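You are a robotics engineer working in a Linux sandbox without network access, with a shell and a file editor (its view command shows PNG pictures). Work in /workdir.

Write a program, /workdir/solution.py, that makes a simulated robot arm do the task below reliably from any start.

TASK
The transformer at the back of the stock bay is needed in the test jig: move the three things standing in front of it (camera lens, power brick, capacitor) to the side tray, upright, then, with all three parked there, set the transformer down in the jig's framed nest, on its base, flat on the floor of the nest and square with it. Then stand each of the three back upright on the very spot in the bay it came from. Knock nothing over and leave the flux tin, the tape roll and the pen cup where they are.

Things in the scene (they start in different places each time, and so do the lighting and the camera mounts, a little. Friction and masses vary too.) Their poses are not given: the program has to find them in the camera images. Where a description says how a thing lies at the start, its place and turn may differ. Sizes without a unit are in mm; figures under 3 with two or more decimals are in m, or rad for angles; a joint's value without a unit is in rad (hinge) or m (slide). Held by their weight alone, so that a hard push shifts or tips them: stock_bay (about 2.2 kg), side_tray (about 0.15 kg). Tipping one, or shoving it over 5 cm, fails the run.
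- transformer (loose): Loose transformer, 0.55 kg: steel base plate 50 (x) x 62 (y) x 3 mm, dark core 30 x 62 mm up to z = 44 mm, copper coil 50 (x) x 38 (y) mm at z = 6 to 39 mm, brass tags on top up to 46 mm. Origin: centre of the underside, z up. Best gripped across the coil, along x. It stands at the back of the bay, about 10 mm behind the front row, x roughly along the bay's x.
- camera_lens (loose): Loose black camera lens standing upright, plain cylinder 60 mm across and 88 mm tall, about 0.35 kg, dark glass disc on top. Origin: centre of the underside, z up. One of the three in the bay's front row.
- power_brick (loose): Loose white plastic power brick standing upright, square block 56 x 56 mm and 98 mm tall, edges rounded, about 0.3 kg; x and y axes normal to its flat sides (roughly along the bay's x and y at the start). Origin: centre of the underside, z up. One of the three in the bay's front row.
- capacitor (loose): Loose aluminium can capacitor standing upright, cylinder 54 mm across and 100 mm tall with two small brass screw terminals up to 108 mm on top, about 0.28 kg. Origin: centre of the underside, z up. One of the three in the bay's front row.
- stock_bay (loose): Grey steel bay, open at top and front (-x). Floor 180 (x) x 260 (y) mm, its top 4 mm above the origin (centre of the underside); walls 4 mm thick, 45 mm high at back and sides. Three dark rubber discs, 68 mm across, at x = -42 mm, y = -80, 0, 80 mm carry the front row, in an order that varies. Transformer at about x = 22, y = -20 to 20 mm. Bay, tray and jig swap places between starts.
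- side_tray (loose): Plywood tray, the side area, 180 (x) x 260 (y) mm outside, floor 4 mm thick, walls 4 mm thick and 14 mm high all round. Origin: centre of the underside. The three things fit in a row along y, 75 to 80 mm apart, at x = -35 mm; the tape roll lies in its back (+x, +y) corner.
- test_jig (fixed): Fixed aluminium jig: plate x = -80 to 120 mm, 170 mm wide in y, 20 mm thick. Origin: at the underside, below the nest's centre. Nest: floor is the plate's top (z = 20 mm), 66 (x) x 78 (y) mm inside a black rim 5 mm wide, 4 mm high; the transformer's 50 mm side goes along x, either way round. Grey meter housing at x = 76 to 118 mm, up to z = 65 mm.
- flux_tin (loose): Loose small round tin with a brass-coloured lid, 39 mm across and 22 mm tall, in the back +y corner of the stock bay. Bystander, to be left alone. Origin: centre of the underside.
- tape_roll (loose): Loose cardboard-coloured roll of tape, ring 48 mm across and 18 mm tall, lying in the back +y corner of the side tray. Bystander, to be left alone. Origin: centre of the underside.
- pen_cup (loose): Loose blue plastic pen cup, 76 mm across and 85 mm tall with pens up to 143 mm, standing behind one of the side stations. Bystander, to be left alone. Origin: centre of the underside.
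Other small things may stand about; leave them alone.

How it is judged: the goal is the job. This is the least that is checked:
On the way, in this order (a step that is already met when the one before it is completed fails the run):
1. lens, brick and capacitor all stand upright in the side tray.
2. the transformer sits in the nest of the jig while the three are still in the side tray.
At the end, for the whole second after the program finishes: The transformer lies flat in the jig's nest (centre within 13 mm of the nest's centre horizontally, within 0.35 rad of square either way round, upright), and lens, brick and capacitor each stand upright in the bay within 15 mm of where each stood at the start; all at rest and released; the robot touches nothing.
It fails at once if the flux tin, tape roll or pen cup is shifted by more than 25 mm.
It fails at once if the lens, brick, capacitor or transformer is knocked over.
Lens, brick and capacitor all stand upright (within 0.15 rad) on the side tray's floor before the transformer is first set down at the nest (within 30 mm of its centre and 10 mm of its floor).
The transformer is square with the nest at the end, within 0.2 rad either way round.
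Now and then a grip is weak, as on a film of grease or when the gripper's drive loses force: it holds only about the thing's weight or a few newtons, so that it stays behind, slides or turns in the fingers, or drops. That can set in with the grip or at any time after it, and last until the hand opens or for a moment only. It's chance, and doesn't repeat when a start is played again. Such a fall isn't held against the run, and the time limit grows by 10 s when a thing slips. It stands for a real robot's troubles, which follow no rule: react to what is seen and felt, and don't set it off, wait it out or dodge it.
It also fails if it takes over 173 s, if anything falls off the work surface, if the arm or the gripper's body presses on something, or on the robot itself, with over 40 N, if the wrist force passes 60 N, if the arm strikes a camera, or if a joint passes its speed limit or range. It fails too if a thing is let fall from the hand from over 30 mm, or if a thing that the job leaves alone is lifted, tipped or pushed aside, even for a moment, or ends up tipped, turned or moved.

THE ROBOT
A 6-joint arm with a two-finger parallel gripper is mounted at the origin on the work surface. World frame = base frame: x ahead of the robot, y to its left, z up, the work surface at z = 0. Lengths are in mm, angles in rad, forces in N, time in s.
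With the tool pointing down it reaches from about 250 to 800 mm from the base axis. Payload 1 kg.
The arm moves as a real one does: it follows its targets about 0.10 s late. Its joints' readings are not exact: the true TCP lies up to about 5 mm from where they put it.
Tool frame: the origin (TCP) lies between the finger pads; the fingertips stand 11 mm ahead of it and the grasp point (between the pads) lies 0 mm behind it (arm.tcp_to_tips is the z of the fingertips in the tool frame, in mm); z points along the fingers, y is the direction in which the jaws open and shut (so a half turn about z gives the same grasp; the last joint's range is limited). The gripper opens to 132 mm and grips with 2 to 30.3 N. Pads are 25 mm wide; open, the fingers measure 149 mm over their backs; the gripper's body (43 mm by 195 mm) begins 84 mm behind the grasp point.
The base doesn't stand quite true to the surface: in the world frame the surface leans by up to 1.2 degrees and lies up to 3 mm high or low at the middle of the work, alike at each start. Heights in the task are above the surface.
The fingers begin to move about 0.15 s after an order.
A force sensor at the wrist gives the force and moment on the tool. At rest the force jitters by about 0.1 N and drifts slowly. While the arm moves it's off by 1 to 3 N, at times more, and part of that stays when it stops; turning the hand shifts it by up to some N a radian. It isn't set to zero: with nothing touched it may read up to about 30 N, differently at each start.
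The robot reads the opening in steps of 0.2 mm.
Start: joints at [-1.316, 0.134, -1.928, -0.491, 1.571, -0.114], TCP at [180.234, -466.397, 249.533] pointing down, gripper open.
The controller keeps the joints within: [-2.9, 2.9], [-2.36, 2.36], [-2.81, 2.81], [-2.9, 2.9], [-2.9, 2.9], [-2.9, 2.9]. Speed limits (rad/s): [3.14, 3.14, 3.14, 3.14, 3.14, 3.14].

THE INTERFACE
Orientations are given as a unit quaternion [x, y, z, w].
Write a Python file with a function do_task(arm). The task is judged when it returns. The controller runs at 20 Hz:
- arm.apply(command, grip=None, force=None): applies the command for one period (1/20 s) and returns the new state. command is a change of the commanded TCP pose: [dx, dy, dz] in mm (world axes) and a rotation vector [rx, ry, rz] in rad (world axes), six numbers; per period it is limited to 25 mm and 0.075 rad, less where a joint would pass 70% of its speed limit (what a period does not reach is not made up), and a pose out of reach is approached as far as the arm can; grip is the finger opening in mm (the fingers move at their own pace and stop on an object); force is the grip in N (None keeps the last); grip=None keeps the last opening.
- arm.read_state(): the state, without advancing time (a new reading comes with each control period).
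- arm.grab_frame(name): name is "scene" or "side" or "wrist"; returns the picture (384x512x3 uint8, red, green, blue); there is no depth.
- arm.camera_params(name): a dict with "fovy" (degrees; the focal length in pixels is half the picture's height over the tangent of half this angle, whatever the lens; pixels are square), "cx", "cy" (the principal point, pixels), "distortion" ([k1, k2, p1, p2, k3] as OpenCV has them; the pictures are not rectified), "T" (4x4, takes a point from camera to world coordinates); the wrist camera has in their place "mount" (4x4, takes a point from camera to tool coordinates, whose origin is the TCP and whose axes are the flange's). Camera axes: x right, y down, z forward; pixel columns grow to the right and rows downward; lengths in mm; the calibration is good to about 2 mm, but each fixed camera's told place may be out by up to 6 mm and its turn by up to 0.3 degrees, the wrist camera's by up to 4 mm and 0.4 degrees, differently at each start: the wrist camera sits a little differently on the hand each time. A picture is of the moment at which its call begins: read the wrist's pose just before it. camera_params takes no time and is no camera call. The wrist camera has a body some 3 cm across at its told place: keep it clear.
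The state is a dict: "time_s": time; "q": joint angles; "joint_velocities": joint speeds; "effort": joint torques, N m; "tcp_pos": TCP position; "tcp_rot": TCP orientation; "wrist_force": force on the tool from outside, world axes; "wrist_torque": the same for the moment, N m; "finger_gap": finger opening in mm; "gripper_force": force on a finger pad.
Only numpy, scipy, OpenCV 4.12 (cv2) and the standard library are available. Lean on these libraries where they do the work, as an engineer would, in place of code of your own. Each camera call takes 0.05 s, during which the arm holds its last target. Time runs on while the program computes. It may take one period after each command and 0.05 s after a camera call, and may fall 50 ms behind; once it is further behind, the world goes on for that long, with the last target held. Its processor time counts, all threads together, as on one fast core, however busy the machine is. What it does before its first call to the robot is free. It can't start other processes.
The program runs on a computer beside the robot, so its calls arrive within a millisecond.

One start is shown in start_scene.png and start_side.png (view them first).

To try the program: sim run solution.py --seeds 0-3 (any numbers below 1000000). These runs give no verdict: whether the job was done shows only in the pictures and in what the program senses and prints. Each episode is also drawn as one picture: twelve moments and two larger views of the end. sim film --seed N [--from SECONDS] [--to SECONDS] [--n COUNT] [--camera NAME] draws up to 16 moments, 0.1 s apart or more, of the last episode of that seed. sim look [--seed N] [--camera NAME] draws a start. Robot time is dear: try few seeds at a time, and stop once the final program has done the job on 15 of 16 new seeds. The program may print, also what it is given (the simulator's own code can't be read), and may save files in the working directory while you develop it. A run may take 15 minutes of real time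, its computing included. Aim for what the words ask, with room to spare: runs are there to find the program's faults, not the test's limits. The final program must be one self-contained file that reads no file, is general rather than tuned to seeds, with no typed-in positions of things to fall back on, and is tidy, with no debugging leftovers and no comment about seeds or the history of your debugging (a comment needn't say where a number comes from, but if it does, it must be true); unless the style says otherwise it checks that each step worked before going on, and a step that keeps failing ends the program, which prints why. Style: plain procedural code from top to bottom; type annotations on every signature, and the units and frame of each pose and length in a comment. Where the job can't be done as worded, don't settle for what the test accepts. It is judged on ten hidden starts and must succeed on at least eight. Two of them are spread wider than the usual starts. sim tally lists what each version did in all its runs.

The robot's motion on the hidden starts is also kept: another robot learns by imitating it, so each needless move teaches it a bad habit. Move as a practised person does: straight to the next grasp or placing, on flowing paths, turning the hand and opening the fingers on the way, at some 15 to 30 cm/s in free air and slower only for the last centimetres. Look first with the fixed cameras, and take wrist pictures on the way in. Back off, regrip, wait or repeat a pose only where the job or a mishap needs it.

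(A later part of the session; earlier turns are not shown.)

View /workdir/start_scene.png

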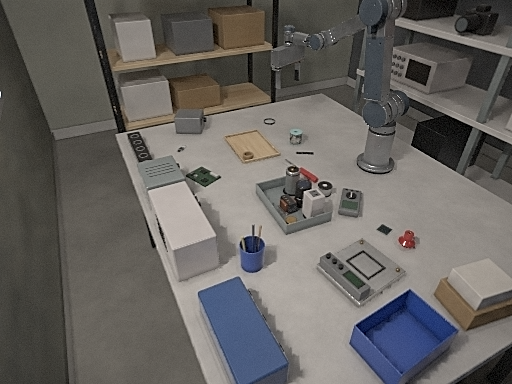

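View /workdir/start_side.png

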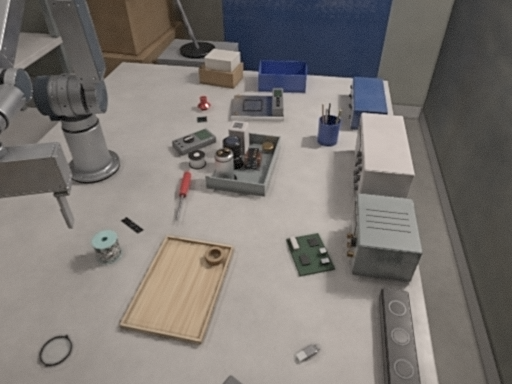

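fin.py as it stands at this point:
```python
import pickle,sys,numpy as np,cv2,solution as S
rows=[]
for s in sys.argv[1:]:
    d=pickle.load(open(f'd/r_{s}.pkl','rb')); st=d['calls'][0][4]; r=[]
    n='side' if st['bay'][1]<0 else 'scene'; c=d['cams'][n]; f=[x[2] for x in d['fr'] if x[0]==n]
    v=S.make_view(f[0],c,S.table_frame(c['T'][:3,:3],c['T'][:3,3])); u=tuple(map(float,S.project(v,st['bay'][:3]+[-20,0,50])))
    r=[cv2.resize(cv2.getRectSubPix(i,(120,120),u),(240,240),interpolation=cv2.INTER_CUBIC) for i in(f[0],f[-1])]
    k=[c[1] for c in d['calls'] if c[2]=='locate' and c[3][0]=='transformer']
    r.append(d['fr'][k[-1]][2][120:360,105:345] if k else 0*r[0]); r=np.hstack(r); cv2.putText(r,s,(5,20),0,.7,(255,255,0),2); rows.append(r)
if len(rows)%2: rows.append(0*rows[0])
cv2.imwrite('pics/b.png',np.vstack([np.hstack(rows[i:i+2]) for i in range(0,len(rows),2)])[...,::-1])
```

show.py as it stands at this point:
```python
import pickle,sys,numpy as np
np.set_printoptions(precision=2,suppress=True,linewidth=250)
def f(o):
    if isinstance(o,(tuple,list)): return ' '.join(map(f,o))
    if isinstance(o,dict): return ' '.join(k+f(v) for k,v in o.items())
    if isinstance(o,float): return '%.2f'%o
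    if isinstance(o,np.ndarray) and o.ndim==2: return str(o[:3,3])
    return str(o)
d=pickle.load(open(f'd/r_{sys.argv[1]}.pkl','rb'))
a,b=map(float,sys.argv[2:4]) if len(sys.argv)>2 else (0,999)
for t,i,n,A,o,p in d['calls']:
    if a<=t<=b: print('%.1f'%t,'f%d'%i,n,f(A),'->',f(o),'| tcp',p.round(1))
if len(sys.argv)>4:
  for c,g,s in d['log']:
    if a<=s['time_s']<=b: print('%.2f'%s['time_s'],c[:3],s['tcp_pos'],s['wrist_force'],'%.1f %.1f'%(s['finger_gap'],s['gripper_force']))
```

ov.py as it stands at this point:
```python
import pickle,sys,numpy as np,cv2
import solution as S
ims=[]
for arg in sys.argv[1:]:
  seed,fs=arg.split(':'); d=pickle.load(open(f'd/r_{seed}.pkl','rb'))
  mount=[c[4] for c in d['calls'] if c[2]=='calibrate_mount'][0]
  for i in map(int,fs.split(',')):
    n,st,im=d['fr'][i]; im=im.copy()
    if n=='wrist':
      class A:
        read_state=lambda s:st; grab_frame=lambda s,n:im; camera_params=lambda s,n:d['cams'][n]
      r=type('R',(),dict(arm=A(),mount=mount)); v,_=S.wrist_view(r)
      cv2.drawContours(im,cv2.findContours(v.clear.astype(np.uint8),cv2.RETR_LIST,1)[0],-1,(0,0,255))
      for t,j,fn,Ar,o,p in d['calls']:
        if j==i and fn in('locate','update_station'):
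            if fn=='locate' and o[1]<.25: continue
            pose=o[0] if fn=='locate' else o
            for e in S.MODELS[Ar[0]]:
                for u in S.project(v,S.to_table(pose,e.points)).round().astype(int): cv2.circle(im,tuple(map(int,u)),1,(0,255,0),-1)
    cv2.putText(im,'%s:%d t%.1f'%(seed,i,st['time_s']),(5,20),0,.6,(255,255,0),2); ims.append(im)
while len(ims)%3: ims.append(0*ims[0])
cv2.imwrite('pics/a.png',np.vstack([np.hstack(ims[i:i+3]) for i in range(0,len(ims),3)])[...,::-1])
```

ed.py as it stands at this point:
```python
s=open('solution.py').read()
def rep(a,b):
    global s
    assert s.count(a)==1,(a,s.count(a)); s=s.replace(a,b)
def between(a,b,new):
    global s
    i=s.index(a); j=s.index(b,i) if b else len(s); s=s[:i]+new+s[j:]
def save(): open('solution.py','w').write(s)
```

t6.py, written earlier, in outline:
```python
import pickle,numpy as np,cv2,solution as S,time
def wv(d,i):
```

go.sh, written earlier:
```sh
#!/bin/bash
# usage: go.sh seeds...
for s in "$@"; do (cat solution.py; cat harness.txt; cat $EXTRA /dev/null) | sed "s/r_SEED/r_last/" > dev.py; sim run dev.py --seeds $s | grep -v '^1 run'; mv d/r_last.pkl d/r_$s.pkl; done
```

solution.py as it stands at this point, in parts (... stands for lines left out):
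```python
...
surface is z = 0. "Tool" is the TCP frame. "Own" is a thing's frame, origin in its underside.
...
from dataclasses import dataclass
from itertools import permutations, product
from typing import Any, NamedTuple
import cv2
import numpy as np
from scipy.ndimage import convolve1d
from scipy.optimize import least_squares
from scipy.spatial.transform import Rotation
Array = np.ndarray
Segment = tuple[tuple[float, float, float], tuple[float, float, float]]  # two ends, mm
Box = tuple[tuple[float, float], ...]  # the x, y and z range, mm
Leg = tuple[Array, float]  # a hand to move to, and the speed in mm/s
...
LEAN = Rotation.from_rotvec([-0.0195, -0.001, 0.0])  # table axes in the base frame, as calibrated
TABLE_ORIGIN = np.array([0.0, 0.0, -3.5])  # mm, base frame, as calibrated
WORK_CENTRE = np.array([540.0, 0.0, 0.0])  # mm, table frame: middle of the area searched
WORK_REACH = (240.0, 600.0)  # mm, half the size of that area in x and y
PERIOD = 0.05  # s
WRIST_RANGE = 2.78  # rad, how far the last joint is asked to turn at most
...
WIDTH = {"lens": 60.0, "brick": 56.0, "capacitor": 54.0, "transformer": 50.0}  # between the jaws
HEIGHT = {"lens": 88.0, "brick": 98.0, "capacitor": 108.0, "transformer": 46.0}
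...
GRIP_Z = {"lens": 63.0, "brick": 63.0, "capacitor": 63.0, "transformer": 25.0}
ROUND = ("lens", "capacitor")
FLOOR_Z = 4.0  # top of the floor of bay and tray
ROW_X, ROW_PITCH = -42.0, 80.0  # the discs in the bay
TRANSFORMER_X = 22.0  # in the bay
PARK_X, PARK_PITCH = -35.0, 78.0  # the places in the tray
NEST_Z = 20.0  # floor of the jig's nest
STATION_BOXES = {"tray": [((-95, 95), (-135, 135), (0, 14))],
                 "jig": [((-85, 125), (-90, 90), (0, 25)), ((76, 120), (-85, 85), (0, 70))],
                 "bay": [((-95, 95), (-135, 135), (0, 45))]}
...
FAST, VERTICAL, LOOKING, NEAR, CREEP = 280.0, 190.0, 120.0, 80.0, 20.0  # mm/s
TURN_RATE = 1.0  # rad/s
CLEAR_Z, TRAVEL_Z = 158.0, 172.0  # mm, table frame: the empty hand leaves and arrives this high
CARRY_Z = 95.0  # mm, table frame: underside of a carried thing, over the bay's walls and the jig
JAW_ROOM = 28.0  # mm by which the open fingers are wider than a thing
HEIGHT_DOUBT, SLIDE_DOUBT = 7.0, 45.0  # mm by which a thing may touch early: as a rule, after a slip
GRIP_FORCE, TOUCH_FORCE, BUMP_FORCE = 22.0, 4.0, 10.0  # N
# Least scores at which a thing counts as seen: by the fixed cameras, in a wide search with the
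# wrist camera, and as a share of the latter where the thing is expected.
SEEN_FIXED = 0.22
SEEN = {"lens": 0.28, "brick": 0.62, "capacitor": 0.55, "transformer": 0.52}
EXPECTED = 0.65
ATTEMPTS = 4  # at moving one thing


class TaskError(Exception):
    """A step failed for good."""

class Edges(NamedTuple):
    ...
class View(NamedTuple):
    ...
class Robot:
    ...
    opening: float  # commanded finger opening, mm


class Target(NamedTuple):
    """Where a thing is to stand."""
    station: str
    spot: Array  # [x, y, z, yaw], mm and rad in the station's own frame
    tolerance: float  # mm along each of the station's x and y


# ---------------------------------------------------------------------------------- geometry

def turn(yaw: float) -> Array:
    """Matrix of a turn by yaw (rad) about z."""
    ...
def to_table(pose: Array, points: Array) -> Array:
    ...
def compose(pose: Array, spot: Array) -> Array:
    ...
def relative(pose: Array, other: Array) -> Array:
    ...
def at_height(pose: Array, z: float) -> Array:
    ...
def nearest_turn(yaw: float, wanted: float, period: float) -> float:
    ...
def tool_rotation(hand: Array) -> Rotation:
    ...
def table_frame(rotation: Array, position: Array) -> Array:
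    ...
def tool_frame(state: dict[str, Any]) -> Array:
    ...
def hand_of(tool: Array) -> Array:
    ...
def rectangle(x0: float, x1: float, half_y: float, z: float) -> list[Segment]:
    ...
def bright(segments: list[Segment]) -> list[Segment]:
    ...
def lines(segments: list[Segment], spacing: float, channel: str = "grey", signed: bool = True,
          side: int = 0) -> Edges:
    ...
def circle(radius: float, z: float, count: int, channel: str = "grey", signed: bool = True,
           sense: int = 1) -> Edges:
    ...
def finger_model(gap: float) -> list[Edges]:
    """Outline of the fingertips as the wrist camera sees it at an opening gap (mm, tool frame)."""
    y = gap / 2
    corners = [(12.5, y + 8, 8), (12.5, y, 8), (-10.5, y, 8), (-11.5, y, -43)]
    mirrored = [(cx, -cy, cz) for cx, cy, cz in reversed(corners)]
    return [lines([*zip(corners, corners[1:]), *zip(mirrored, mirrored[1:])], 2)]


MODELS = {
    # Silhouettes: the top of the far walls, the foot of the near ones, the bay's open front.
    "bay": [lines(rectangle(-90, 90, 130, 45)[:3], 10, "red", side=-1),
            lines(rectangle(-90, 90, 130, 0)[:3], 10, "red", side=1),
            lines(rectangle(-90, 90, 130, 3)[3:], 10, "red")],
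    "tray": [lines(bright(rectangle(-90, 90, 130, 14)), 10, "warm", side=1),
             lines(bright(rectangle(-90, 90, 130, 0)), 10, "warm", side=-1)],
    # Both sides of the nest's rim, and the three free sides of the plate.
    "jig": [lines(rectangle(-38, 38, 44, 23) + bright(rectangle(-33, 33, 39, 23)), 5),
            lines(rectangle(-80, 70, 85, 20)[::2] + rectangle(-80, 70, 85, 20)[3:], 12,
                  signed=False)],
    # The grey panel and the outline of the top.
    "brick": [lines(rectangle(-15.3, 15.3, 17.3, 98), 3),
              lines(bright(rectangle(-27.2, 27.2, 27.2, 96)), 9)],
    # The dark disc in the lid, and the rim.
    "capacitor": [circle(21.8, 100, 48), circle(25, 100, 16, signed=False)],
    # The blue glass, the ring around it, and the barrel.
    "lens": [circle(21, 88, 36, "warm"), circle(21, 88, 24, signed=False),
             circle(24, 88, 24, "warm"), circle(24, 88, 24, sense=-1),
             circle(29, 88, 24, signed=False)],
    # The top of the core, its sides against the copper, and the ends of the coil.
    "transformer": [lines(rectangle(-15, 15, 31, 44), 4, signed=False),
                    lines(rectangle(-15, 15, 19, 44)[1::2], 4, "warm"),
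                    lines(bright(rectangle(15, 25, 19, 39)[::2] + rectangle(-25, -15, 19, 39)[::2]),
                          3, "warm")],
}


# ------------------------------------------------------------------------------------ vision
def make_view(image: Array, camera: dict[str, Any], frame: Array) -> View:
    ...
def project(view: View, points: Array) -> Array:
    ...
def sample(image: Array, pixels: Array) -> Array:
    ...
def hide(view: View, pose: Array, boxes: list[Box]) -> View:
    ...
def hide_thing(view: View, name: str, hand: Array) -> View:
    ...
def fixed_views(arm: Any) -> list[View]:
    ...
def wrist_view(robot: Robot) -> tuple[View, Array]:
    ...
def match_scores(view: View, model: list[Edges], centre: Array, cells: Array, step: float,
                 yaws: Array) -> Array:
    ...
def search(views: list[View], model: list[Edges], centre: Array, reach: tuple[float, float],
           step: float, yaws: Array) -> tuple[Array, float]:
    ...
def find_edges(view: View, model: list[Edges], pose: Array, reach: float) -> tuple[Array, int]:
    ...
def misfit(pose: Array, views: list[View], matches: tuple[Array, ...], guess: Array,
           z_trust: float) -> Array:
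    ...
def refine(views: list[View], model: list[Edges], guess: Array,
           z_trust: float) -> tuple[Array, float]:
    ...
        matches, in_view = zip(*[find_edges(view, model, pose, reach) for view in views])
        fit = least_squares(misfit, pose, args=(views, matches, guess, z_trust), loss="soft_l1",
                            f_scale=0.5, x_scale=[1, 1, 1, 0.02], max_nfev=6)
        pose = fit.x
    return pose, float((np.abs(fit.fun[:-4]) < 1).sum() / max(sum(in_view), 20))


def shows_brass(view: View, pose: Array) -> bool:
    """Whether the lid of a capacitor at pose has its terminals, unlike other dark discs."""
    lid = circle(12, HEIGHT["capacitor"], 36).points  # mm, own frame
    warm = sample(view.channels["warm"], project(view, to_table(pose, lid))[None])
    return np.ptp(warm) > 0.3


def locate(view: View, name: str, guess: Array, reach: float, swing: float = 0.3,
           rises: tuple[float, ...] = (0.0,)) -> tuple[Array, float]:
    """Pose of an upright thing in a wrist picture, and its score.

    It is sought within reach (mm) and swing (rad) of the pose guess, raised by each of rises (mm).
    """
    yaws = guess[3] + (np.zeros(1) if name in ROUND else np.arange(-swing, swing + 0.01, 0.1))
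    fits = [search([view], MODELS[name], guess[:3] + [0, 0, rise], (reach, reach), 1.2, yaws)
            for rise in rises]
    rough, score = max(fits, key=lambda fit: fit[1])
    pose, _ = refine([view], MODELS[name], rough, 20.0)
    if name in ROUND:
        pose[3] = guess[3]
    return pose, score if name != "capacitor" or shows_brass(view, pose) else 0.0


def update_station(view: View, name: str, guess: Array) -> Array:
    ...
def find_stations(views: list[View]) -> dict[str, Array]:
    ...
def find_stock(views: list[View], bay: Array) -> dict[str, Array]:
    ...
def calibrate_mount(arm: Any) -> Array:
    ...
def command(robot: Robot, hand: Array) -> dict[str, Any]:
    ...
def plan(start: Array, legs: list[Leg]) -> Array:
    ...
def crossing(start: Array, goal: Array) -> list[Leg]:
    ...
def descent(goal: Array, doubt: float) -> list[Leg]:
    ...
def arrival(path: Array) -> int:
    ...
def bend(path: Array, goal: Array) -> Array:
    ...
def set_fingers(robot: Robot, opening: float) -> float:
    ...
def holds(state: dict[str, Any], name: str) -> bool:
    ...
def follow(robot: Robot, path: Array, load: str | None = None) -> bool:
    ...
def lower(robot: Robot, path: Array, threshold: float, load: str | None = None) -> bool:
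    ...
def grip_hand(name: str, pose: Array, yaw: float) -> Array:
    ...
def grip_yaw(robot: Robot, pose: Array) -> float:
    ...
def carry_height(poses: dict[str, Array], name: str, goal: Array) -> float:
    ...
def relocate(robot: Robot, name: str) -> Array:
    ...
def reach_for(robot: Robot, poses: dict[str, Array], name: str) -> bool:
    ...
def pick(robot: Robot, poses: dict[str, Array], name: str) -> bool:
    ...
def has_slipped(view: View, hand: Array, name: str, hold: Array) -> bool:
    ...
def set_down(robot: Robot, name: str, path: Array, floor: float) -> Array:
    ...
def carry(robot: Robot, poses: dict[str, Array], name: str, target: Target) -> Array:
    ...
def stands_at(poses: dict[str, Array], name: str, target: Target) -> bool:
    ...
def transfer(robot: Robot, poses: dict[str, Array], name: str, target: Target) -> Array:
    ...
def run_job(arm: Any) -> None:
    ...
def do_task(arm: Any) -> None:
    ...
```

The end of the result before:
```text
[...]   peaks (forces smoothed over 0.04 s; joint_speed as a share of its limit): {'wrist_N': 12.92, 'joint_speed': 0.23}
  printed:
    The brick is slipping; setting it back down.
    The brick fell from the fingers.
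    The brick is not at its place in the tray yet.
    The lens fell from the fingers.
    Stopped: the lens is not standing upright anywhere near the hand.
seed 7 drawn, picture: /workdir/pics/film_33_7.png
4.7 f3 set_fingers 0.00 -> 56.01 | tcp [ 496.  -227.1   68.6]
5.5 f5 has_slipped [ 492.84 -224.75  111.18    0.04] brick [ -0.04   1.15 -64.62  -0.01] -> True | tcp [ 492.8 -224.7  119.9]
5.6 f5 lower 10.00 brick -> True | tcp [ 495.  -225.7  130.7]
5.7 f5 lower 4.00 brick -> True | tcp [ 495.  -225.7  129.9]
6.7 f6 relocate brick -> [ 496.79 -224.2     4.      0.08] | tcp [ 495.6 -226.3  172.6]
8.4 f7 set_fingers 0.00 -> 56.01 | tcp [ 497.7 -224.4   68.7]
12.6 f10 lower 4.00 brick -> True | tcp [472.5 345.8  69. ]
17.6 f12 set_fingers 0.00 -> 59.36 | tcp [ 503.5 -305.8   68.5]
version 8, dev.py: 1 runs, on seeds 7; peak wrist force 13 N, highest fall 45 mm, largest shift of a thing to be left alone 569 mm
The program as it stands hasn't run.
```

```bash
cd /workdir; sim film --seed 7 --from 19 --to 23 --n 9 --camera side
```

```bash
cd /workdir; ./go.sh 100 101 102 103 104 105 106 107 | grep -v -E 'drawn|printed'; sim tally | tail -2; python3 fin.py 100 101 102 103 104 105 106 107; cp $(ls -t pics/part_*_7.png | head -1) pics/a.png
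cat > st.py <<'E'
import pickle,sys,numpy as np
for s in sys.argv[1:]:
    d=pickle.load(open(f'd/r_{s}.pkl','rb')); m={}
    for t,i,n,A,o,p in d['calls']:
        if n=='locate': m[A[0][:4]]=min(m.get(A[0][:4],9),round(o[1],2))
    sl=max(np.linalg.norm(o[0][:2]-A[1][:2]) for t,i,n,A,o,p in d['calls'] if n=='locate' and A[2]==12)
    L=d['log']; gf=min(L[k][2]['gripper_force'] for k in range(12,len(L)) if L[k][1]==0 and L[k-12][1]==0)
    print(s,m,'inhand %.1f'%sl,'minF %.0f'%gf,'q6 %.2f'%max(abs(l[2]['q'][5]) for l in L),'touch',sum(1 for c in d['calls'] if c[2]=='lower' and c[4]),'noupd',sum(1 for c in d['calls'] if c[2]=='update_station' and (c[4]==c[3][1]).all()),{k:v[[0,1,3]].round(1).tolist() for k,v in d['calls'][0][4].items()})
E
python3 st.py 100 101 102 103 104 105 106 107
```

View /workdir/pics/a.png

View /workdir/pics/b.png

```text
picture: /workdir/pics/part_2_7.png
```

```text
seed 100: ran (55.99 s, 1.44 s of it while the program computed)
  peaks (forces smoothed over 0.04 s; joint_speed as a share of its limit): {'wrist_N': 15.83, 'joint_speed': 0.32}
    Done: the transformer is in the jig and the front row is back in the bay.
seed 101: ran (69.21 s, 1.41 s of it while the program computed)
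  peaks (forces smoothed over 0.04 s; joint_speed as a share of its limit): {'wrist_N': 13.35, 'joint_speed': 0.33}
    Done: the transformer is in the jig and the front row is back in the bay.
seed 102: ran (74.11 s, 1.26 s of it while the program computed)
  peaks (forces smoothed over 0.04 s; joint_speed as a share of its limit): {'wrist_N': 17.47, 'joint_speed': 0.33}
    Done: the transformer is in the jig and the front row is back in the bay.
seed 103: ran (65.43 s, 1.38 s of it while the program computed)
  peaks (forces smoothed over 0.04 s; joint_speed as a share of its limit): {'wrist_N': 17.14, 'joint_speed': 0.22}
    Done: the transformer is in the jig and the front row is back in the bay.
seed 104: ran (59.3 s, 1.45 s of it while the program computed)
  peaks (forces smoothed over 0.04 s; joint_speed as a share of its limit): {'wrist_N': 15.32, 'joint_speed': 0.32}
    Done: the transformer is in the jig and the front row is back in the bay.
seed 105: ran (60.33 s, 1.43 s of it while the program computed)
  peaks (forces smoothed over 0.04 s; joint_speed as a share of its limit): {'wrist_N': 14.2, 'joint_speed': 0.29}
    Done: the transformer is in the jig and the front row is back in the bay.
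seed 106: ran (62.43 s, 1.33 s of it while the program computed)
  peaks (forces smoothed over 0.04 s; joint_speed as a share of its limit): {'wrist_N': 11.98, 'joint_speed': 0.28}
    Done: the transformer is in the jig and the front row is back in the bay.
seed 107: ran (63.48 s, 1.52 s of it while the program computed)
  peaks (forces smoothed over 0.04 s; joint_speed as a share of its limit): {'wrist_N': 22.89, 'joint_speed': 0.28}
    Done: the transformer is in the jig and the front row is back in the bay.
version 9, dev.py: 8 runs, on seeds 100-107; peak wrist force 23 N, highest fall 0 mm, largest shift of a thing to be left alone 4 mm
The program as it stands hasn't run.
100 {'bric': 0.56, 'capa': 0.52, 'lens': 0.48, 'tran': 0.54} inhand 2.0 minF 22 q6 2.01 touch 7 noupd 0 {'tray': [644.3, -43.1, 0.1], 'jig': [515.5, 226.8, -0.1], 'bay': [449.6, -290.6, -0.1]}
101 {'capa': 0.62, 'lens': 0.52, 'bric': 0.65, 'tran': 0.76} inhand 1.6 minF 22 q6 2.37 touch 7 noupd 0 {'tray': [444.0, 378.1, -0.1], 'jig': [626.0, 103.5, 0.1], 'bay': [507.6, -293.7, -0.0]}
102 {'lens': 0.54, 'bric': 0.53, 'capa': 0.6, 'tran': 0.8} inhand 1.4 minF 22 q6 2.33 touch 7 noupd 0 {'tray': [483.9, -435.6, 0.0], 'jig': [654.8, -103.0, -0.1], 'bay': [450.1, 312.1, -0.1]}
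103 {'lens': 0.51, 'capa': 0.64, 'bric': 0.63, 'tran': 0.62} inhand 1.2 minF 22 q6 2.02 touch 7 noupd 0 {'tray': [629.4, 93.3, 0.1], 'jig': [554.5, 408.9, 0.1], 'bay': [514.3, -409.2, 0.2]}
104 {'capa': 0.57, 'lens': 0.56, 'bric': 0.5, 'tran': 0.61} inhand 1.7 minF 22 q6 2.16 touch 7 noupd 0 {'tray': [461.1, -369.8, -0.0], 'jig': [393.4, 338.9, 0.0], 'bay': [538.0, -17.8, -0.3]}
105 {'capa': 0.54, 'lens': 0.53, 'bric': 0.51, 'tran': 0.66} inhand 1.2 minF 22 q6 2.26 touch 7 noupd 0 {'tray': [663.9, -37.5, 0.0], 'jig': [580.1, -376.8, 0.1], 'bay': [570.0, 302.6, -0.1]}
106 {'lens': 0.42, 'capa': 0.55, 'bric': 0.58, 'tran': 0.67} inhand 1.6 minF 22 q6 2.39 touch 7 noupd 0 {'tray': [656.4, 58.0, -0.1], 'jig': [520.0, 418.7, -0.2], 'bay': [466.7, -353.2, -0.0]}
107 {'lens': 0.51, 'bric': 0.48, 'capa': 0.65, 'tran': 0.71} inhand 0.6 minF 22 q6 1.99 touch 7 noupd 0 {'tray': [460.7, 269.3, 0.2], 'jig': [519.4, 5.3, -0.1], 'bay': [425.9, -284.2, 0.1]}
```

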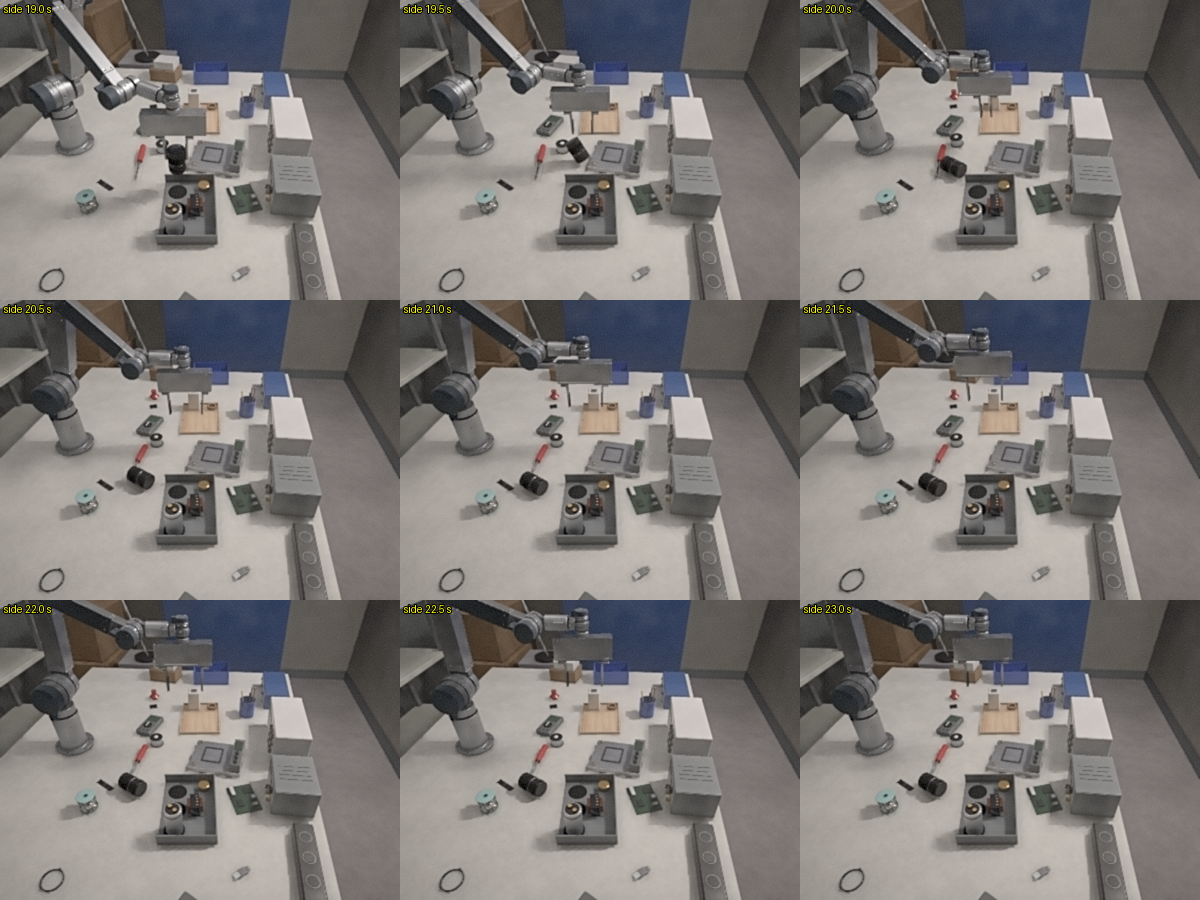

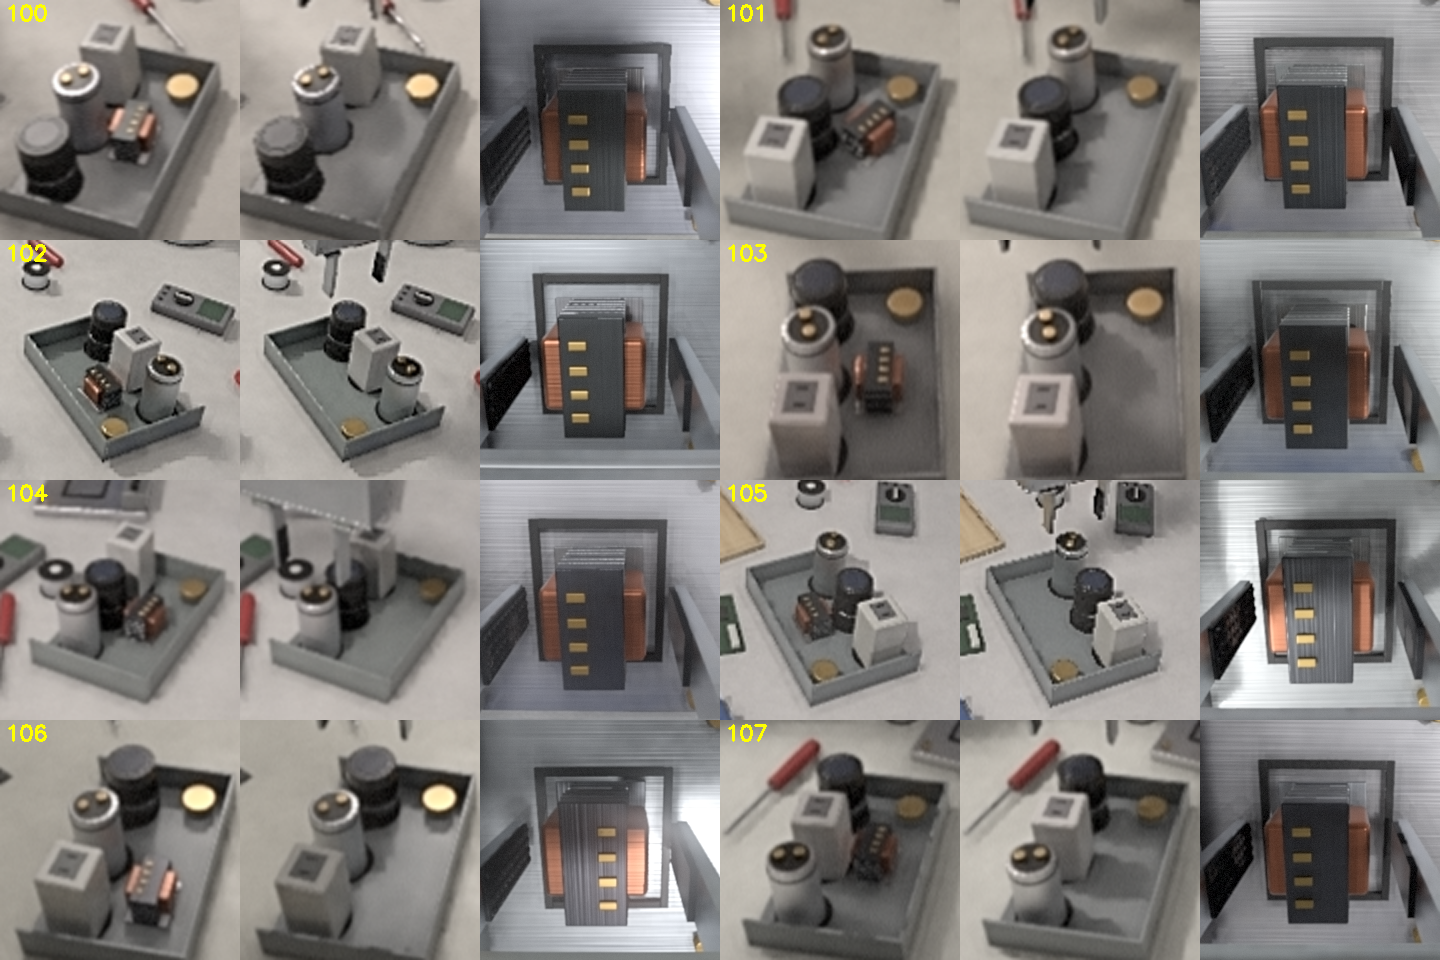

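```bash
cd /workdir; sed -i 's/^EXPECTED = 0.65/EXPECTED = 0.55/' solution.py; sed 's/FAULTSPEC/{4:(0.75,.15,2),5:(1.7,.15,2)}/' inj.txt > i1.txt; EXTRA=i1.txt ./go.sh 2; python3 show.py 2 27 48| grep -E 'reloc|set_fingers|True|has_sl| 12 ' | cut -c1-170;  sim tally | tail -2; awk 'length>100{print FILENAME": "FNR}' solution.py; sed -n '1,65p;455,760p' solution.py
```

```text
seed 2: ran (50.01 s, 6.41 s of it while the program computed)
  peaks (forces smoothed over 0.04 s; joint_speed as a share of its limit): {'wrist_N': 29.49, 'joint_speed': 0.31}
  printed:
    The transformer is slipping; setting it back down.
    The transformer is not at its place in the jig yet.
    The transformer fell from the fingers.
    The transformer is not at its place in the jig yet.
    Missed the transformer.
    Missed the transformer.
    Stopped: could not stand the transformer in the jig in 4 attempts.
seed 2 drawn, picture: /workdir/pics/film_42_2.png
29.0 f18 set_fingers 0.00 -> 49.95 | tcp [ 575.7 -108.4   30.5]
29.7 f20 locate transformer [ 572.12 -106.2    46.55   -0.24] 12 0.00 -> [ 569.43 -113.02   46.55   -0.27] 0.58 | tcp [ 571.2 -108.    81.4]
29.7 f20 has_slipped [ 571.82 -108.06   73.07   -0.24] transformer [ -0.15   1.88 -26.53   0.  ] -> True | tcp [ 571.2 -108.    81.4]
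32.1 f20 lower 4.00 transformer -> True | tcp [ 576.1 -108.1   39.8]
32.5 f20 set_fingers 78.00 -> 76.29 | tcp [ 574.9 -107.8   38.9]
33.5 f21 set_fingers 0.00 -> 50.16 | tcp [ 576.1 -108.    30.1]
34.3 f23 locate transformer [ 575.19 -105.29   48.9    -0.26] 12 0.00 -> [ 575.32 -105.09   48.89   -0.24] 0.72 | tcp [ 574.7 -106.7   83.6]
34.3 f23 has_slipped [ 575.   -106.77   75.03   -0.26] transformer [ -0.2    1.48 -26.13   0.  ] -> False | tcp [ 574.7 -106.7   83.6]
41.3 f26 relocate transformer -> [ 608.61 -410.96    4.     -0.18] | tcp [ 540.3 -272.8  293.2]
43.5 f27 lower 10.00 -> True | tcp [ 608.5 -408.2   34.2]
43.5 f27 set_fingers 78.00 -> 78.17 | tcp [ 608.4 -408.2   34.2]
45.4 f28 relocate transformer -> [ 607.54 -406.1     4.     -0.18] | tcp [ 607.6 -407.8  172.9]
46.7 f29 lower 10.00 -> True | tcp [ 609.  -405.6   34.1]
46.8 f29 set_fingers 78.00 -> 78.17 | tcp [ 609.  -405.6   34.2]
version 10, dev.py: 1 runs, on seeds 2; peak wrist force 30 N, highest fall 12 mm, largest shift of a thing to be left alone 397 mm
The program as it stands hasn't run.
solution.py: 54
"""Park the bay's front row in the tray, put the transformer in the jig, and restore the row.

Lengths are in mm, angles in rad, forces in N and times in s.
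Frames: "base" is the robot's world frame. "Table" is the base frame leant so that the work
surface is z = 0. "Tool" is the TCP frame. "Own" is a thing's frame, origin in its underside.
A "pose" is [x, y, z, yaw] of a thing's own frame, in the table frame unless said otherwise.
A "hand" is the pose [x, y, z, yaw] of the TCP in the table frame, with the fingers pointing
down; its x axis is the line on which the jaws shut. A "path" holds one hand per control period.
"""
from dataclasses import dataclass
from itertools import permutations, product
from typing import Any, NamedTuple

import cv2
import numpy as np
from scipy.ndimage import convolve1d
from scipy.optimize import least_squares
from scipy.spatial.transform import Rotation

Array = np.ndarray
Segment = tuple[tuple[float, float, float], tuple[float, float, float]]  # two ends, mm
Box = tuple[tuple[float, float], ...]  # the x, y and z range, mm
Leg = tuple[Array, float]  # a hand to move to, and the speed in mm/s

# The cell.
LEAN = Rotation.from_rotvec([-0.0195, -0.001, 0.0])  # table axes in the base frame, as calibrated
TABLE_ORIGIN = np.array([0.0, 0.0, -3.5])  # mm, base frame, as calibrated
WORK_CENTRE = np.array([540.0, 0.0, 0.0])  # mm, table frame: middle of the area searched
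WORK_REACH = (240.0, 600.0)  # mm, half the size of that area in x and y
PERIOD = 0.05  # s
WRIST_RANGE = 2.78  # rad, how far the last joint is asked to turn at most

# The things, mm in their own frames.
WIDTH = {"lens": 60.0, "brick": 56.0, "capacitor": 54.0, "transformer": 50.0}  # between the jaws
HEIGHT = {"lens": 88.0, "brick": 98.0, "capacitor": 108.0, "transformer": 46.0}
# Height of the TCP in a grip: over the centre of mass and, in the row, over the transformer.
GRIP_Z = {"lens": 63.0, "brick": 63.0, "capacitor": 63.0, "transformer": 25.0}
ROUND = ("lens", "capacitor")
FLOOR_Z = 4.0  # top of the floor of bay and tray
ROW_X, ROW_PITCH = -42.0, 80.0  # the discs in the bay
TRANSFORMER_X = 22.0  # in the bay
PARK_X, PARK_PITCH = -35.0, 78.0  # the places in the tray
NEST_Z = 20.0  # floor of the jig's nest
STATION_BOXES = {"tray": [((-95, 95), (-135, 135), (0, 14))],
                 "jig": [((-85, 125), (-90, 90), (0, 25)), ((76, 120), (-85, 85), (0, 70))],
                 "bay": [((-95, 95), (-135, 135), (0, 45))]}

# Motion and checks.
FAST, VERTICAL, LOOKING, NEAR, CREEP = 280.0, 190.0, 120.0, 80.0, 20.0  # mm/s
TURN_RATE = 1.0  # rad/s
CLEAR_Z, TRAVEL_Z = 158.0, 172.0  # mm, table frame: the empty hand leaves and arrives this high
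CARRY_Z = 95.0  # mm, table frame: underside of a carried thing, over the bay's walls and the jig
JAW_ROOM = 28.0  # mm by which the open fingers are wider than a thing
HEIGHT_DOUBT, SLIDE_DOUBT = 7.0, 45.0  # mm by which a thing may touch early: as a rule, after a slip
GRIP_FORCE, TOUCH_FORCE, BUMP_FORCE = 22.0, 4.0, 10.0  # N
# Least scores at which a thing counts as seen: by the fixed cameras, in a wide search with the
# wrist camera, and as a share of the latter where the thing is expected.
SEEN_FIXED = 0.22
SEEN = {"lens": 0.28, "brick": 0.62, "capacitor": 0.55, "transformer": 0.52}
EXPECTED = 0.55
ATTEMPTS = 4  # at moving one thing


class TaskError(Exception):
    """A step failed for good."""
    camera = arm.camera_params("wrist")
    mount = np.array(camera["mount"])
    model = finger_model(arm.read_state()["finger_gap"])
    view = make_view(arm.grab_frame("wrist"), camera, mount)
    # Shifts (mm, tool frame) of the fingers from where the told mount puts them.
    starts = [np.array([x, y, 0.0, 0.0]) for x, y in product((-2.5, 0, 2.5), repeat=2)]
    shift, agreement = max((refine([view], model, start, 0.05) for start in starts),
                           key=lambda fit: fit[1])
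    if agreement > 0.7:
        mount[:3, 3] -= shift[:3]
    return mount


# ------------------------------------------------------------------------------------ motion

def command(robot: Robot, hand: Array) -> dict[str, Any]:
    """Ask for a hand for one period; returns the new state."""
    rotation = tool_rotation(hand)
    change = [hand[:3] - robot.hand[:3], (rotation * robot.rotation.inv()).as_rotvec()]
    robot.hand, robot.rotation = hand.copy(), rotation
    return robot.arm.apply(LEAN.apply(change).ravel(), robot.opening, GRIP_FORCE)


def plan(start: Array, legs: list[Leg]) -> Array:
    """One hand per period from the hand start through legs, with rounded corners and soft ends."""
    path = [start] * 5
    for goal, speed in legs:
        change = goal - path[-1]
        time = max(np.linalg.norm(change[:3]) / speed, abs(change[3]) / TURN_RATE)
        path.extend(np.linspace(path[-1], goal, int(np.ceil(time / PERIOD)) + 1)[1:])
    window = np.hanning(11)
    return convolve1d(np.array(path + path[-1:] * 4), window / window.sum(), 0, mode="nearest")[1:]


def crossing(start: Array, goal: Array) -> list[Leg]:
    """Legs up to the hand start and over to the hand goal, easing off for a sharp picture."""
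    share = min(1.0, 30.0 / (np.linalg.norm(goal[:3] - start[:3]) + 1.0))
    return [(start, VERTICAL), (goal + share * (start - goal), FAST), (goal, LOOKING)]


def descent(goal: Array, doubt: float) -> list[Leg]:
    """Legs down to just below the hand goal, creeping from doubt (mm) over it."""
    return [(at_height(goal, goal[2] + doubt + 18), VERTICAL),
            (at_height(goal, goal[2] + doubt), NEAR), (at_height(goal, goal[2] - 10), CREEP)]


def arrival(path: Array) -> int:
    """Index at which a path has all but come over its end."""
    return int(np.argmax(np.linalg.norm(path[:, :2] - path[-1, :2], axis=1) < 7.0)) + 1


def bend(path: Array, goal: Array) -> Array:
    """The path eased over, in its first periods, to end at the hand goal."""
    share = np.minimum(np.arange(1, len(path) + 1) / min(8, len(path)), 1.0)
    return path + np.outer(share * share * (3 - 2 * share), goal - path[-1])


def set_fingers(robot: Robot, opening: float) -> float:
    """Move the fingers to opening (mm) or until they stop on something; returns their gap (mm)."""
    robot.opening = opening
    gaps = []
    for _ in range(40):
        gaps.append(command(robot, robot.hand)["finger_gap"])
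        if abs(gaps[-1] - opening) < 3 or (len(gaps) > 5 and abs(gaps[-1] - gaps[-3]) < 0.5):
            break
    return gaps[-1]


def holds(state: dict[str, Any], name: str) -> bool:
    """Whether the shut fingers still have the thing between them."""
    return state["finger_gap"] > WIDTH[name] - 8.0


def follow(robot: Robot, path: Array, load: str | None = None) -> bool:
    """Follow a path of hands; if the thing named load is lost, brake and return False."""
    for hand in path:
        velocity = hand - robot.hand
        state = command(robot, hand)
        if load and not holds(state, load):
            robot.opening = WIDTH[load] + JAW_ROOM
            for share in (0.7, 0.4, 0.2):
                command(robot, robot.hand + share * velocity)
            return False
    return True


def lower(robot: Robot, path: Array, threshold: float, load: str | None = None) -> bool:
    """Follow a path down; stop and return True at a push of threshold (N) or if load is lost."""
    forces = [robot.arm.read_state()["wrist_force"][2]]
    for hand in path:
        state = command(robot, hand)
        forces.append(state["wrist_force"][2])
        pushed = len(forces) > 3 and forces[-1] - np.median(forces[-20:-2]) > threshold
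        if pushed or (load and not holds(state, load)):
            command(robot, at_height(hand, tool_frame(state)[2, 3]))
            return True
    return False


# -------------------------------------------------------------------------------------- job

def grip_hand(name: str, pose: Array, yaw: float) -> Array:
    """The hand that holds a thing at pose across its x axis, the way round nearer to yaw (rad)."""
    return np.r_[pose[:2], pose[2] + GRIP_Z[name], nearest_turn(pose[3], yaw, np.pi)]


def grip_yaw(robot: Robot, pose: Array) -> float:
    """The hand's yaw (rad) for a thing at pose: the least turn that the last joint can make."""
    yaw = nearest_turn(pose[3], robot.hand[3], np.pi)
    swing = np.arctan2(pose[1], pose[0]) - np.arctan2(robot.hand[1], robot.hand[0])
    joint = robot.arm.read_state()["q"][5] + swing - (yaw - robot.hand[3])
    return yaw + np.pi * np.sign(joint) if abs(joint) > WRIST_RANGE else yaw


def carry_height(poses: dict[str, Array], name: str, goal: Array) -> float:
    """TCP height (mm, table frame) at which a thing clears the others on its way to goal."""
    way = np.linspace(poses[name][:2], goal[:2], 100)
    underside = CARRY_Z
    for other in HEIGHT.keys() - {name}:
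        gaps = np.linalg.norm(way - poses[other][:2], axis=1)  # mm, centre to centre
        if gaps.min() < min(85, gaps[0] - 5, gaps[-1] - 5):  # passed, not just stood beside
            underside = max(underside, poses[other][2] + HEIGHT[other] + 35)
    return underside + GRIP_Z[name]


def relocate(robot: Robot, name: str) -> Array:
    """Pose of a thing that is not where it should be, sought from ever higher over the hand."""
    robot.opening = WIDTH[name] + 2 * JAW_ROOM
    for z in (TRAVEL_Z, TRAVEL_Z + 60, TRAVEL_Z + 120):
        follow(robot, plan(robot.hand, [(at_height(robot.hand, max(z, robot.hand[2])), VERTICAL)]))
        view, hand = wrist_view(robot)
        pose, score = locate(view, name, at_height(hand, 0), 0.6 * z, np.pi / 2, (FLOOR_Z, NEST_Z))
        if score > SEEN[name]:
            return pose
    raise TaskError(f"the {name} is not standing upright anywhere near the hand")


def reach_for(robot: Robot, poses: dict[str, Array], name: str) -> bool:
    """Bring the open fingers around a thing, correcting its pose on the way in; True if done."""
    goal = grip_hand(name, poses[name], grip_yaw(robot, poses[name]))
    if np.all(np.abs(goal - robot.hand) < [10, 10, 50, 0.3]):  # just let go of, and seen since
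        return not lower(robot, plan(robot.hand, [(goal, NEAR)]), BUMP_FORCE)
    clear = at_height(robot.hand, max(robot.hand[2], CLEAR_Z))
    path = plan(robot.hand, [*crossing(clear, at_height(goal, TRAVEL_Z)),
                             (at_height(goal, goal[2] + 20), VERTICAL), (goal, NEAR)])
    look = arrival(path)
    follow(robot, path[:look // 2])
    robot.opening = WIDTH[name] + JAW_ROOM
    follow(robot, path[look // 2:look])
    pose, score = locate(wrist_view(robot)[0], name, poses[name], 40)
    if score < EXPECTED * SEEN[name]:
        return False
    poses[name] = pose
    return not lower(robot, bend(path[look:], grip_hand(name, pose, goal[3])), BUMP_FORCE)


def pick(robot: Robot, poses: dict[str, Array], name: str) -> bool:
    """Grip a thing and note its exact pose; failing that, find it afresh and return False."""
    if reach_for(robot, poses, name) and abs(set_fingers(robot, 0.0) - WIDTH[name]) < 5:
        pose, score = locate(wrist_view(robot)[0], name, poses[name], 8, 0.1)
        if score > EXPECTED * SEEN[name]:
            poses[name] = pose
        return True
    set_fingers(robot, WIDTH[name] + JAW_ROOM)
    poses[name] = relocate(robot, name)
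    return False


def has_slipped(view: View, hand: Array, name: str, hold: Array) -> bool:
    """Whether a wrist picture shows the held thing off hold, its pose relative to the hand."""
    expected = compose(hand, hold)
    pose, score = locate(view, name, expected, 12, 0.0)
    return score < EXPECTED * SEEN[name] or np.linalg.norm(pose[:2] - expected[:2]) > 4.0


def set_down(robot: Robot, name: str, path: Array, floor: float) -> Array:
    """Lower the held thing along path until it stands, let go, and return its pose.

    floor (mm, table frame) is the height of what it is to stand on.
    """
    slow = int(np.flatnonzero(np.r_[True, -np.diff(path[:, 2]) > 2.5 * CREEP * PERIOD])[-1])
    if lower(robot, path[:slow], BUMP_FORCE, name):
        path, slow = plan(robot.hand, [(path[-1], CREEP)]), 0
    lower(robot, path[slow:], TOUCH_FORCE, name)
    if not holds(robot.arm.read_state(), name):
        print(f"The {name} fell from the fingers.")
        return relocate(robot, name)
    if robot.hand[2] > floor + HEIGHT[name] + 15:
        raise TaskError(f"something is in the way where the {name} is to stand")
    set_fingers(robot, WIDTH[name] + JAW_ROOM)
    view, hand = wrist_view(robot)
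    pose, score = locate(view, name, at_height(hand, floor), 16)
    return pose if score > EXPECTED * SEEN[name] else relocate(robot, name)


def carry(robot: Robot, poses: dict[str, Array], name: str, target: Target) -> Array:
    """Take the gripped thing to its target and let go; returns the pose in which it ends up."""
    start = robot.hand
    hold = relative(hand_of(tool_frame(robot.arm.read_state())), poses[name])
    offset = np.r_[-hold[:2], 0, 0]  # mm, of the TCP from the thing, in the hand's axes
    spot = compose(poses[target.station], target.spot)
    goal = grip_hand(name, spot, grip_yaw(robot, spot))
    top = carry_height(poses, name, goal)
    path = plan(start, [(at_height(start, start[2] + 10), NEAR),
                        *crossing(at_height(start, top), at_height(goal, top)),
                        *descent(goal, HEIGHT_DOUBT)])
    lifted = int(np.argmax(path[:, 2] > top - 25))
    look = max(arrival(path), lifted)

    # Lift. A thing that is already sliding goes back down for a fresh grip.
    if not follow(robot, path[:lifted], name):
        print(f"The {name} stayed behind.")
        return relocate(robot, name)
    if has_slipped(*wrist_view(robot), name, hold):
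        print(f"The {name} is slipping; setting it back down.")
        return set_down(robot, name, plan(robot.hand, descent(start, SLIDE_DOUBT)), poses[name][2])

    # Cross over, and look at the station and the grip on the way in.
    if not follow(robot, path[lifted:look], name):
        print(f"The {name} fell from the fingers.")
        return relocate(robot, name)
    view, hand = wrist_view(robot)
    if target.station != "bay":  # spots in the bay were measured when the things were picked
        poses[target.station] = update_station(hide_thing(view, name, hand), target.station,
                                               poses[target.station])
    spot = compose(poses[target.station], target.spot)
    goal = compose(grip_hand(name, spot, goal[3]), offset)
    if has_slipped(view, hand, name, hold):
        print(f"The {name} has shifted in the fingers; feeling for the floor early.")
        return set_down(robot, name, plan(robot.hand, descent(goal, SLIDE_DOUBT)), spot[2])
    return set_down(robot, name, bend(path[look:], at_height(goal, path[-1, 2])), spot[2])


def stands_at(poses: dict[str, Array], name: str, target: Target) -> bool:
    """Whether a thing was last seen on its target and, unless it is round, square with it."""
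    error = relative(poses[target.station], poses[name]) - target.spot
    square = name in ROUND or abs(nearest_turn(error[3], 0.0, np.pi)) < 0.12
    return square and np.abs(error[:2]).max() < target.tolerance


def transfer(robot: Robot, poses: dict[str, Array], name: str, target: Target) -> Array:
    """Move a thing to its target, trying again after a mishap; returns the pose it came from."""
    origin = None
    for _ in range(ATTEMPTS):
        if not pick(robot, poses, name):
            print(f"Missed the {name}.")
            continue
        origin = poses[name] if origin is None else origin
        poses[name] = carry(robot, poses, name, target)
        if stands_at(poses, name, target):
            return origin
        print(f"The {name} is not at its place in the {target.station} yet.")
    raise TaskError(f"could not stand the {name} in the {target.station} in {ATTEMPTS} attempts")


def run_job(arm: Any) -> None:
    """Look, clear the front row, move the transformer, and put the row back."""
    views = fixed_views(arm)
    poses = find_stations(views)
    poses |= find_stock(views, poses["bay"])
    state = arm.read_state()
    tool = tool_frame(state)
    robot = Robot(arm, calibrate_mount(arm), hand_of(tool), Rotation.from_matrix(tool[:3, :3]),
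                  state["finger_gap"])

    # The thing nearest the tray goes to its far end, so that none passes over another.
    toward = np.copysign(1.0, poses["tray"][1] - poses["bay"][1])
    row = sorted(("lens", "brick", "capacitor"), key=lambda name: -toward * poses[name][1])
    homes = {}
    for name, side in zip(row, (toward, 0.0, -toward)):
        parking = Target("tray", np.array([PARK_X, side * PARK_PITCH, FLOOR_Z, 0]), 10.0)
        homes[name] = relative(poses["bay"], transfer(robot, poses, name, parking))

    transfer(robot, poses, "transformer", Target("jig", np.array([0, 0, NEST_Z, 0]), 6.5))

    for name in reversed(row):
        transfer(robot, poses, name, Target("bay", homes[name], 7.0))
    follow(robot, plan(robot.hand, [(at_height(robot.hand, CLEAR_Z), VERTICAL)]))


def do_task(arm: Any) -> None:
    """Do the job, or print why it could not be done."""
    cv2.setNumThreads(1)
    try:
        run_job(arm)
        print("Done: the transformer is in the jig and the front row is back in the bay.")
    except TaskError as error:
        print(f"Stopped: {error}.")
```

```bash
cd /workdir; python3 ov.py 2:24,25,26,27,28,29; python3 show.py 2 35 48 | grep locate | cut -c1-170
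```

View /workdir/pics/a.png

```text
36.4 f24 locate transformer [ 540.76 -272.66    0.     -0.21] 103.20 1.57 -> [ 517.25 -287.77   20.     -0.37] 0.36 | tcp [ 540.3 -272.4  172.7]
38.2 f25 locate transformer [ 540.44 -273.63    0.     -0.21] 139.20 1.57 -> [ 609.48 -411.5     4.     -0.18] 0.50 | tcp [ 539.8 -273.3  233.1]
41.3 f26 locate transformer [ 540.73 -273.06    0.     -0.21] 175.20 1.57 -> [ 608.61 -410.96    4.     -0.18] 0.52 | tcp [ 540.3 -272.8  293.2]
41.3 f26 relocate transformer -> [ 608.61 -410.96    4.     -0.18] | tcp [ 540.3 -272.8  293.2]
42.3 f27 locate transformer [ 608.61 -410.96    4.     -0.18] 40 -> [ 607.45 -407.28    4.     -0.18] 0.54 | tcp [ 606.1 -400.2  180.6]
45.4 f28 locate transformer [ 606.3  -409.09    0.     -0.18] 103.20 1.57 -> [ 607.54 -406.1     4.     -0.18] 0.54 | tcp [ 607.6 -407.8  172.9]
45.4 f28 relocate transformer -> [ 607.54 -406.1     4.     -0.18] | tcp [ 607.6 -407.8  172.9]
45.5 f29 locate transformer [ 607.54 -406.1     4.     -0.18] 40 -> [ 607.44 -406.22    4.     -0.18] 0.55 | tcp [ 607.6 -407.8  172.9]
```

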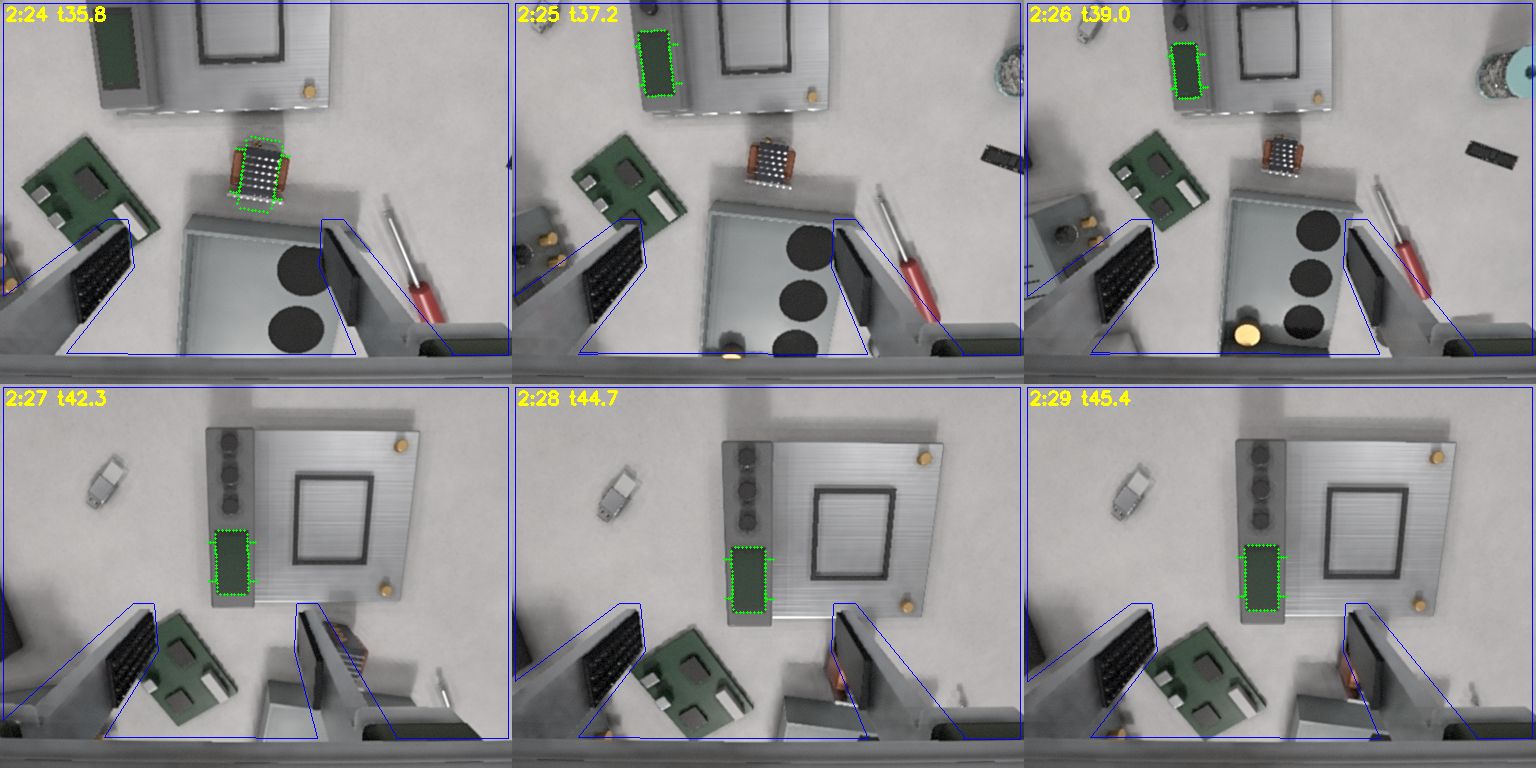

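```bash
cd /workdir; python3 - <<'E'
from ed import *
between("def shows_brass","def locate",'''def shows_metal(view: View, name: str, pose: Array) -> bool:
    """Whether a thing at pose shows its brass or copper, if it has any, unlike its look-alikes."""
    if name not in METAL_RINGS:
        return True
    pixels = project(view, to_table(pose, METAL_RINGS[name].points))
    return np.ptp(sample(view.channels["warm"], pixels[None])) > 0.3


''')
rep('name != "capacitor" or shows_brass(view, pose)','shows_metal(view, name, pose)')
rep('''3, "warm")],
}
''','''3, "warm")],
}
# Rings that cross the capacitor's terminals and the transformer's coil.
METAL_RINGS = {"capacitor": circle(12, 108, 36), "transformer": circle(20, 39, 36)}
''')
rep("MODELS = {\n","# Edges of each thing, mm in its own frame.\nMODELS = {\n")
between("HEIGHT_DOUBT, SLIDE","GRIP_FORCE, TOUCH",'''HEIGHT_DOUBT = 7.0  # mm by which a thing may touch down early
SLIDE_DOUBT = 45.0  # mm, the same after it has slid in the fingers
''')
rep('"transformer": 25.0}','"transformer": 23.0}')
rep("# Height of the TCP in a grip: over the centre of mass and, in the row, over the transformer.","# Height of the TCP in a grip; in the row it keeps the rear fingertip above the transformer.")
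rep("# The things, mm","# The things as the task describes them, mm")
rep("tolerance: float  # mm along","tolerance: float  # mm along")
save()
E
sed -i 's/^# The things as the task describes them, mm/# The things, mm/' solution.py
cat > t9.py <<'E'
from t6 import *
R={}
for s in [1,5,8,9,12,15,2]+list(range(100,108)):
    d=pickle.load(open(f'd/r_{s}.pkl','rb'))
    for t,i,n,A,o,p in d['calls']:
        if n=='locate' and A[0] in S.METAL_RINGS:
            v,_=wv(d,i); R.setdefault(A[0]+('FALSE' if s==2 and i>24 else ''),[]).append(np.ptp(S.sample(v.channels['warm'],S.project(v,S.to_table(o[0],S.METAL_RINGS[A[0]].points))[None])))
for k,v in R.items(): print(k,len(v),min(v),max(v))
E
python3 t9.py; awk 'length>100' solution.py
```

```text
capacitor 145 0.86836135 1.471958
transformer 77 0.95994455 1.3413942
transformerFALSE 6 0.06362911 0.07606405
```

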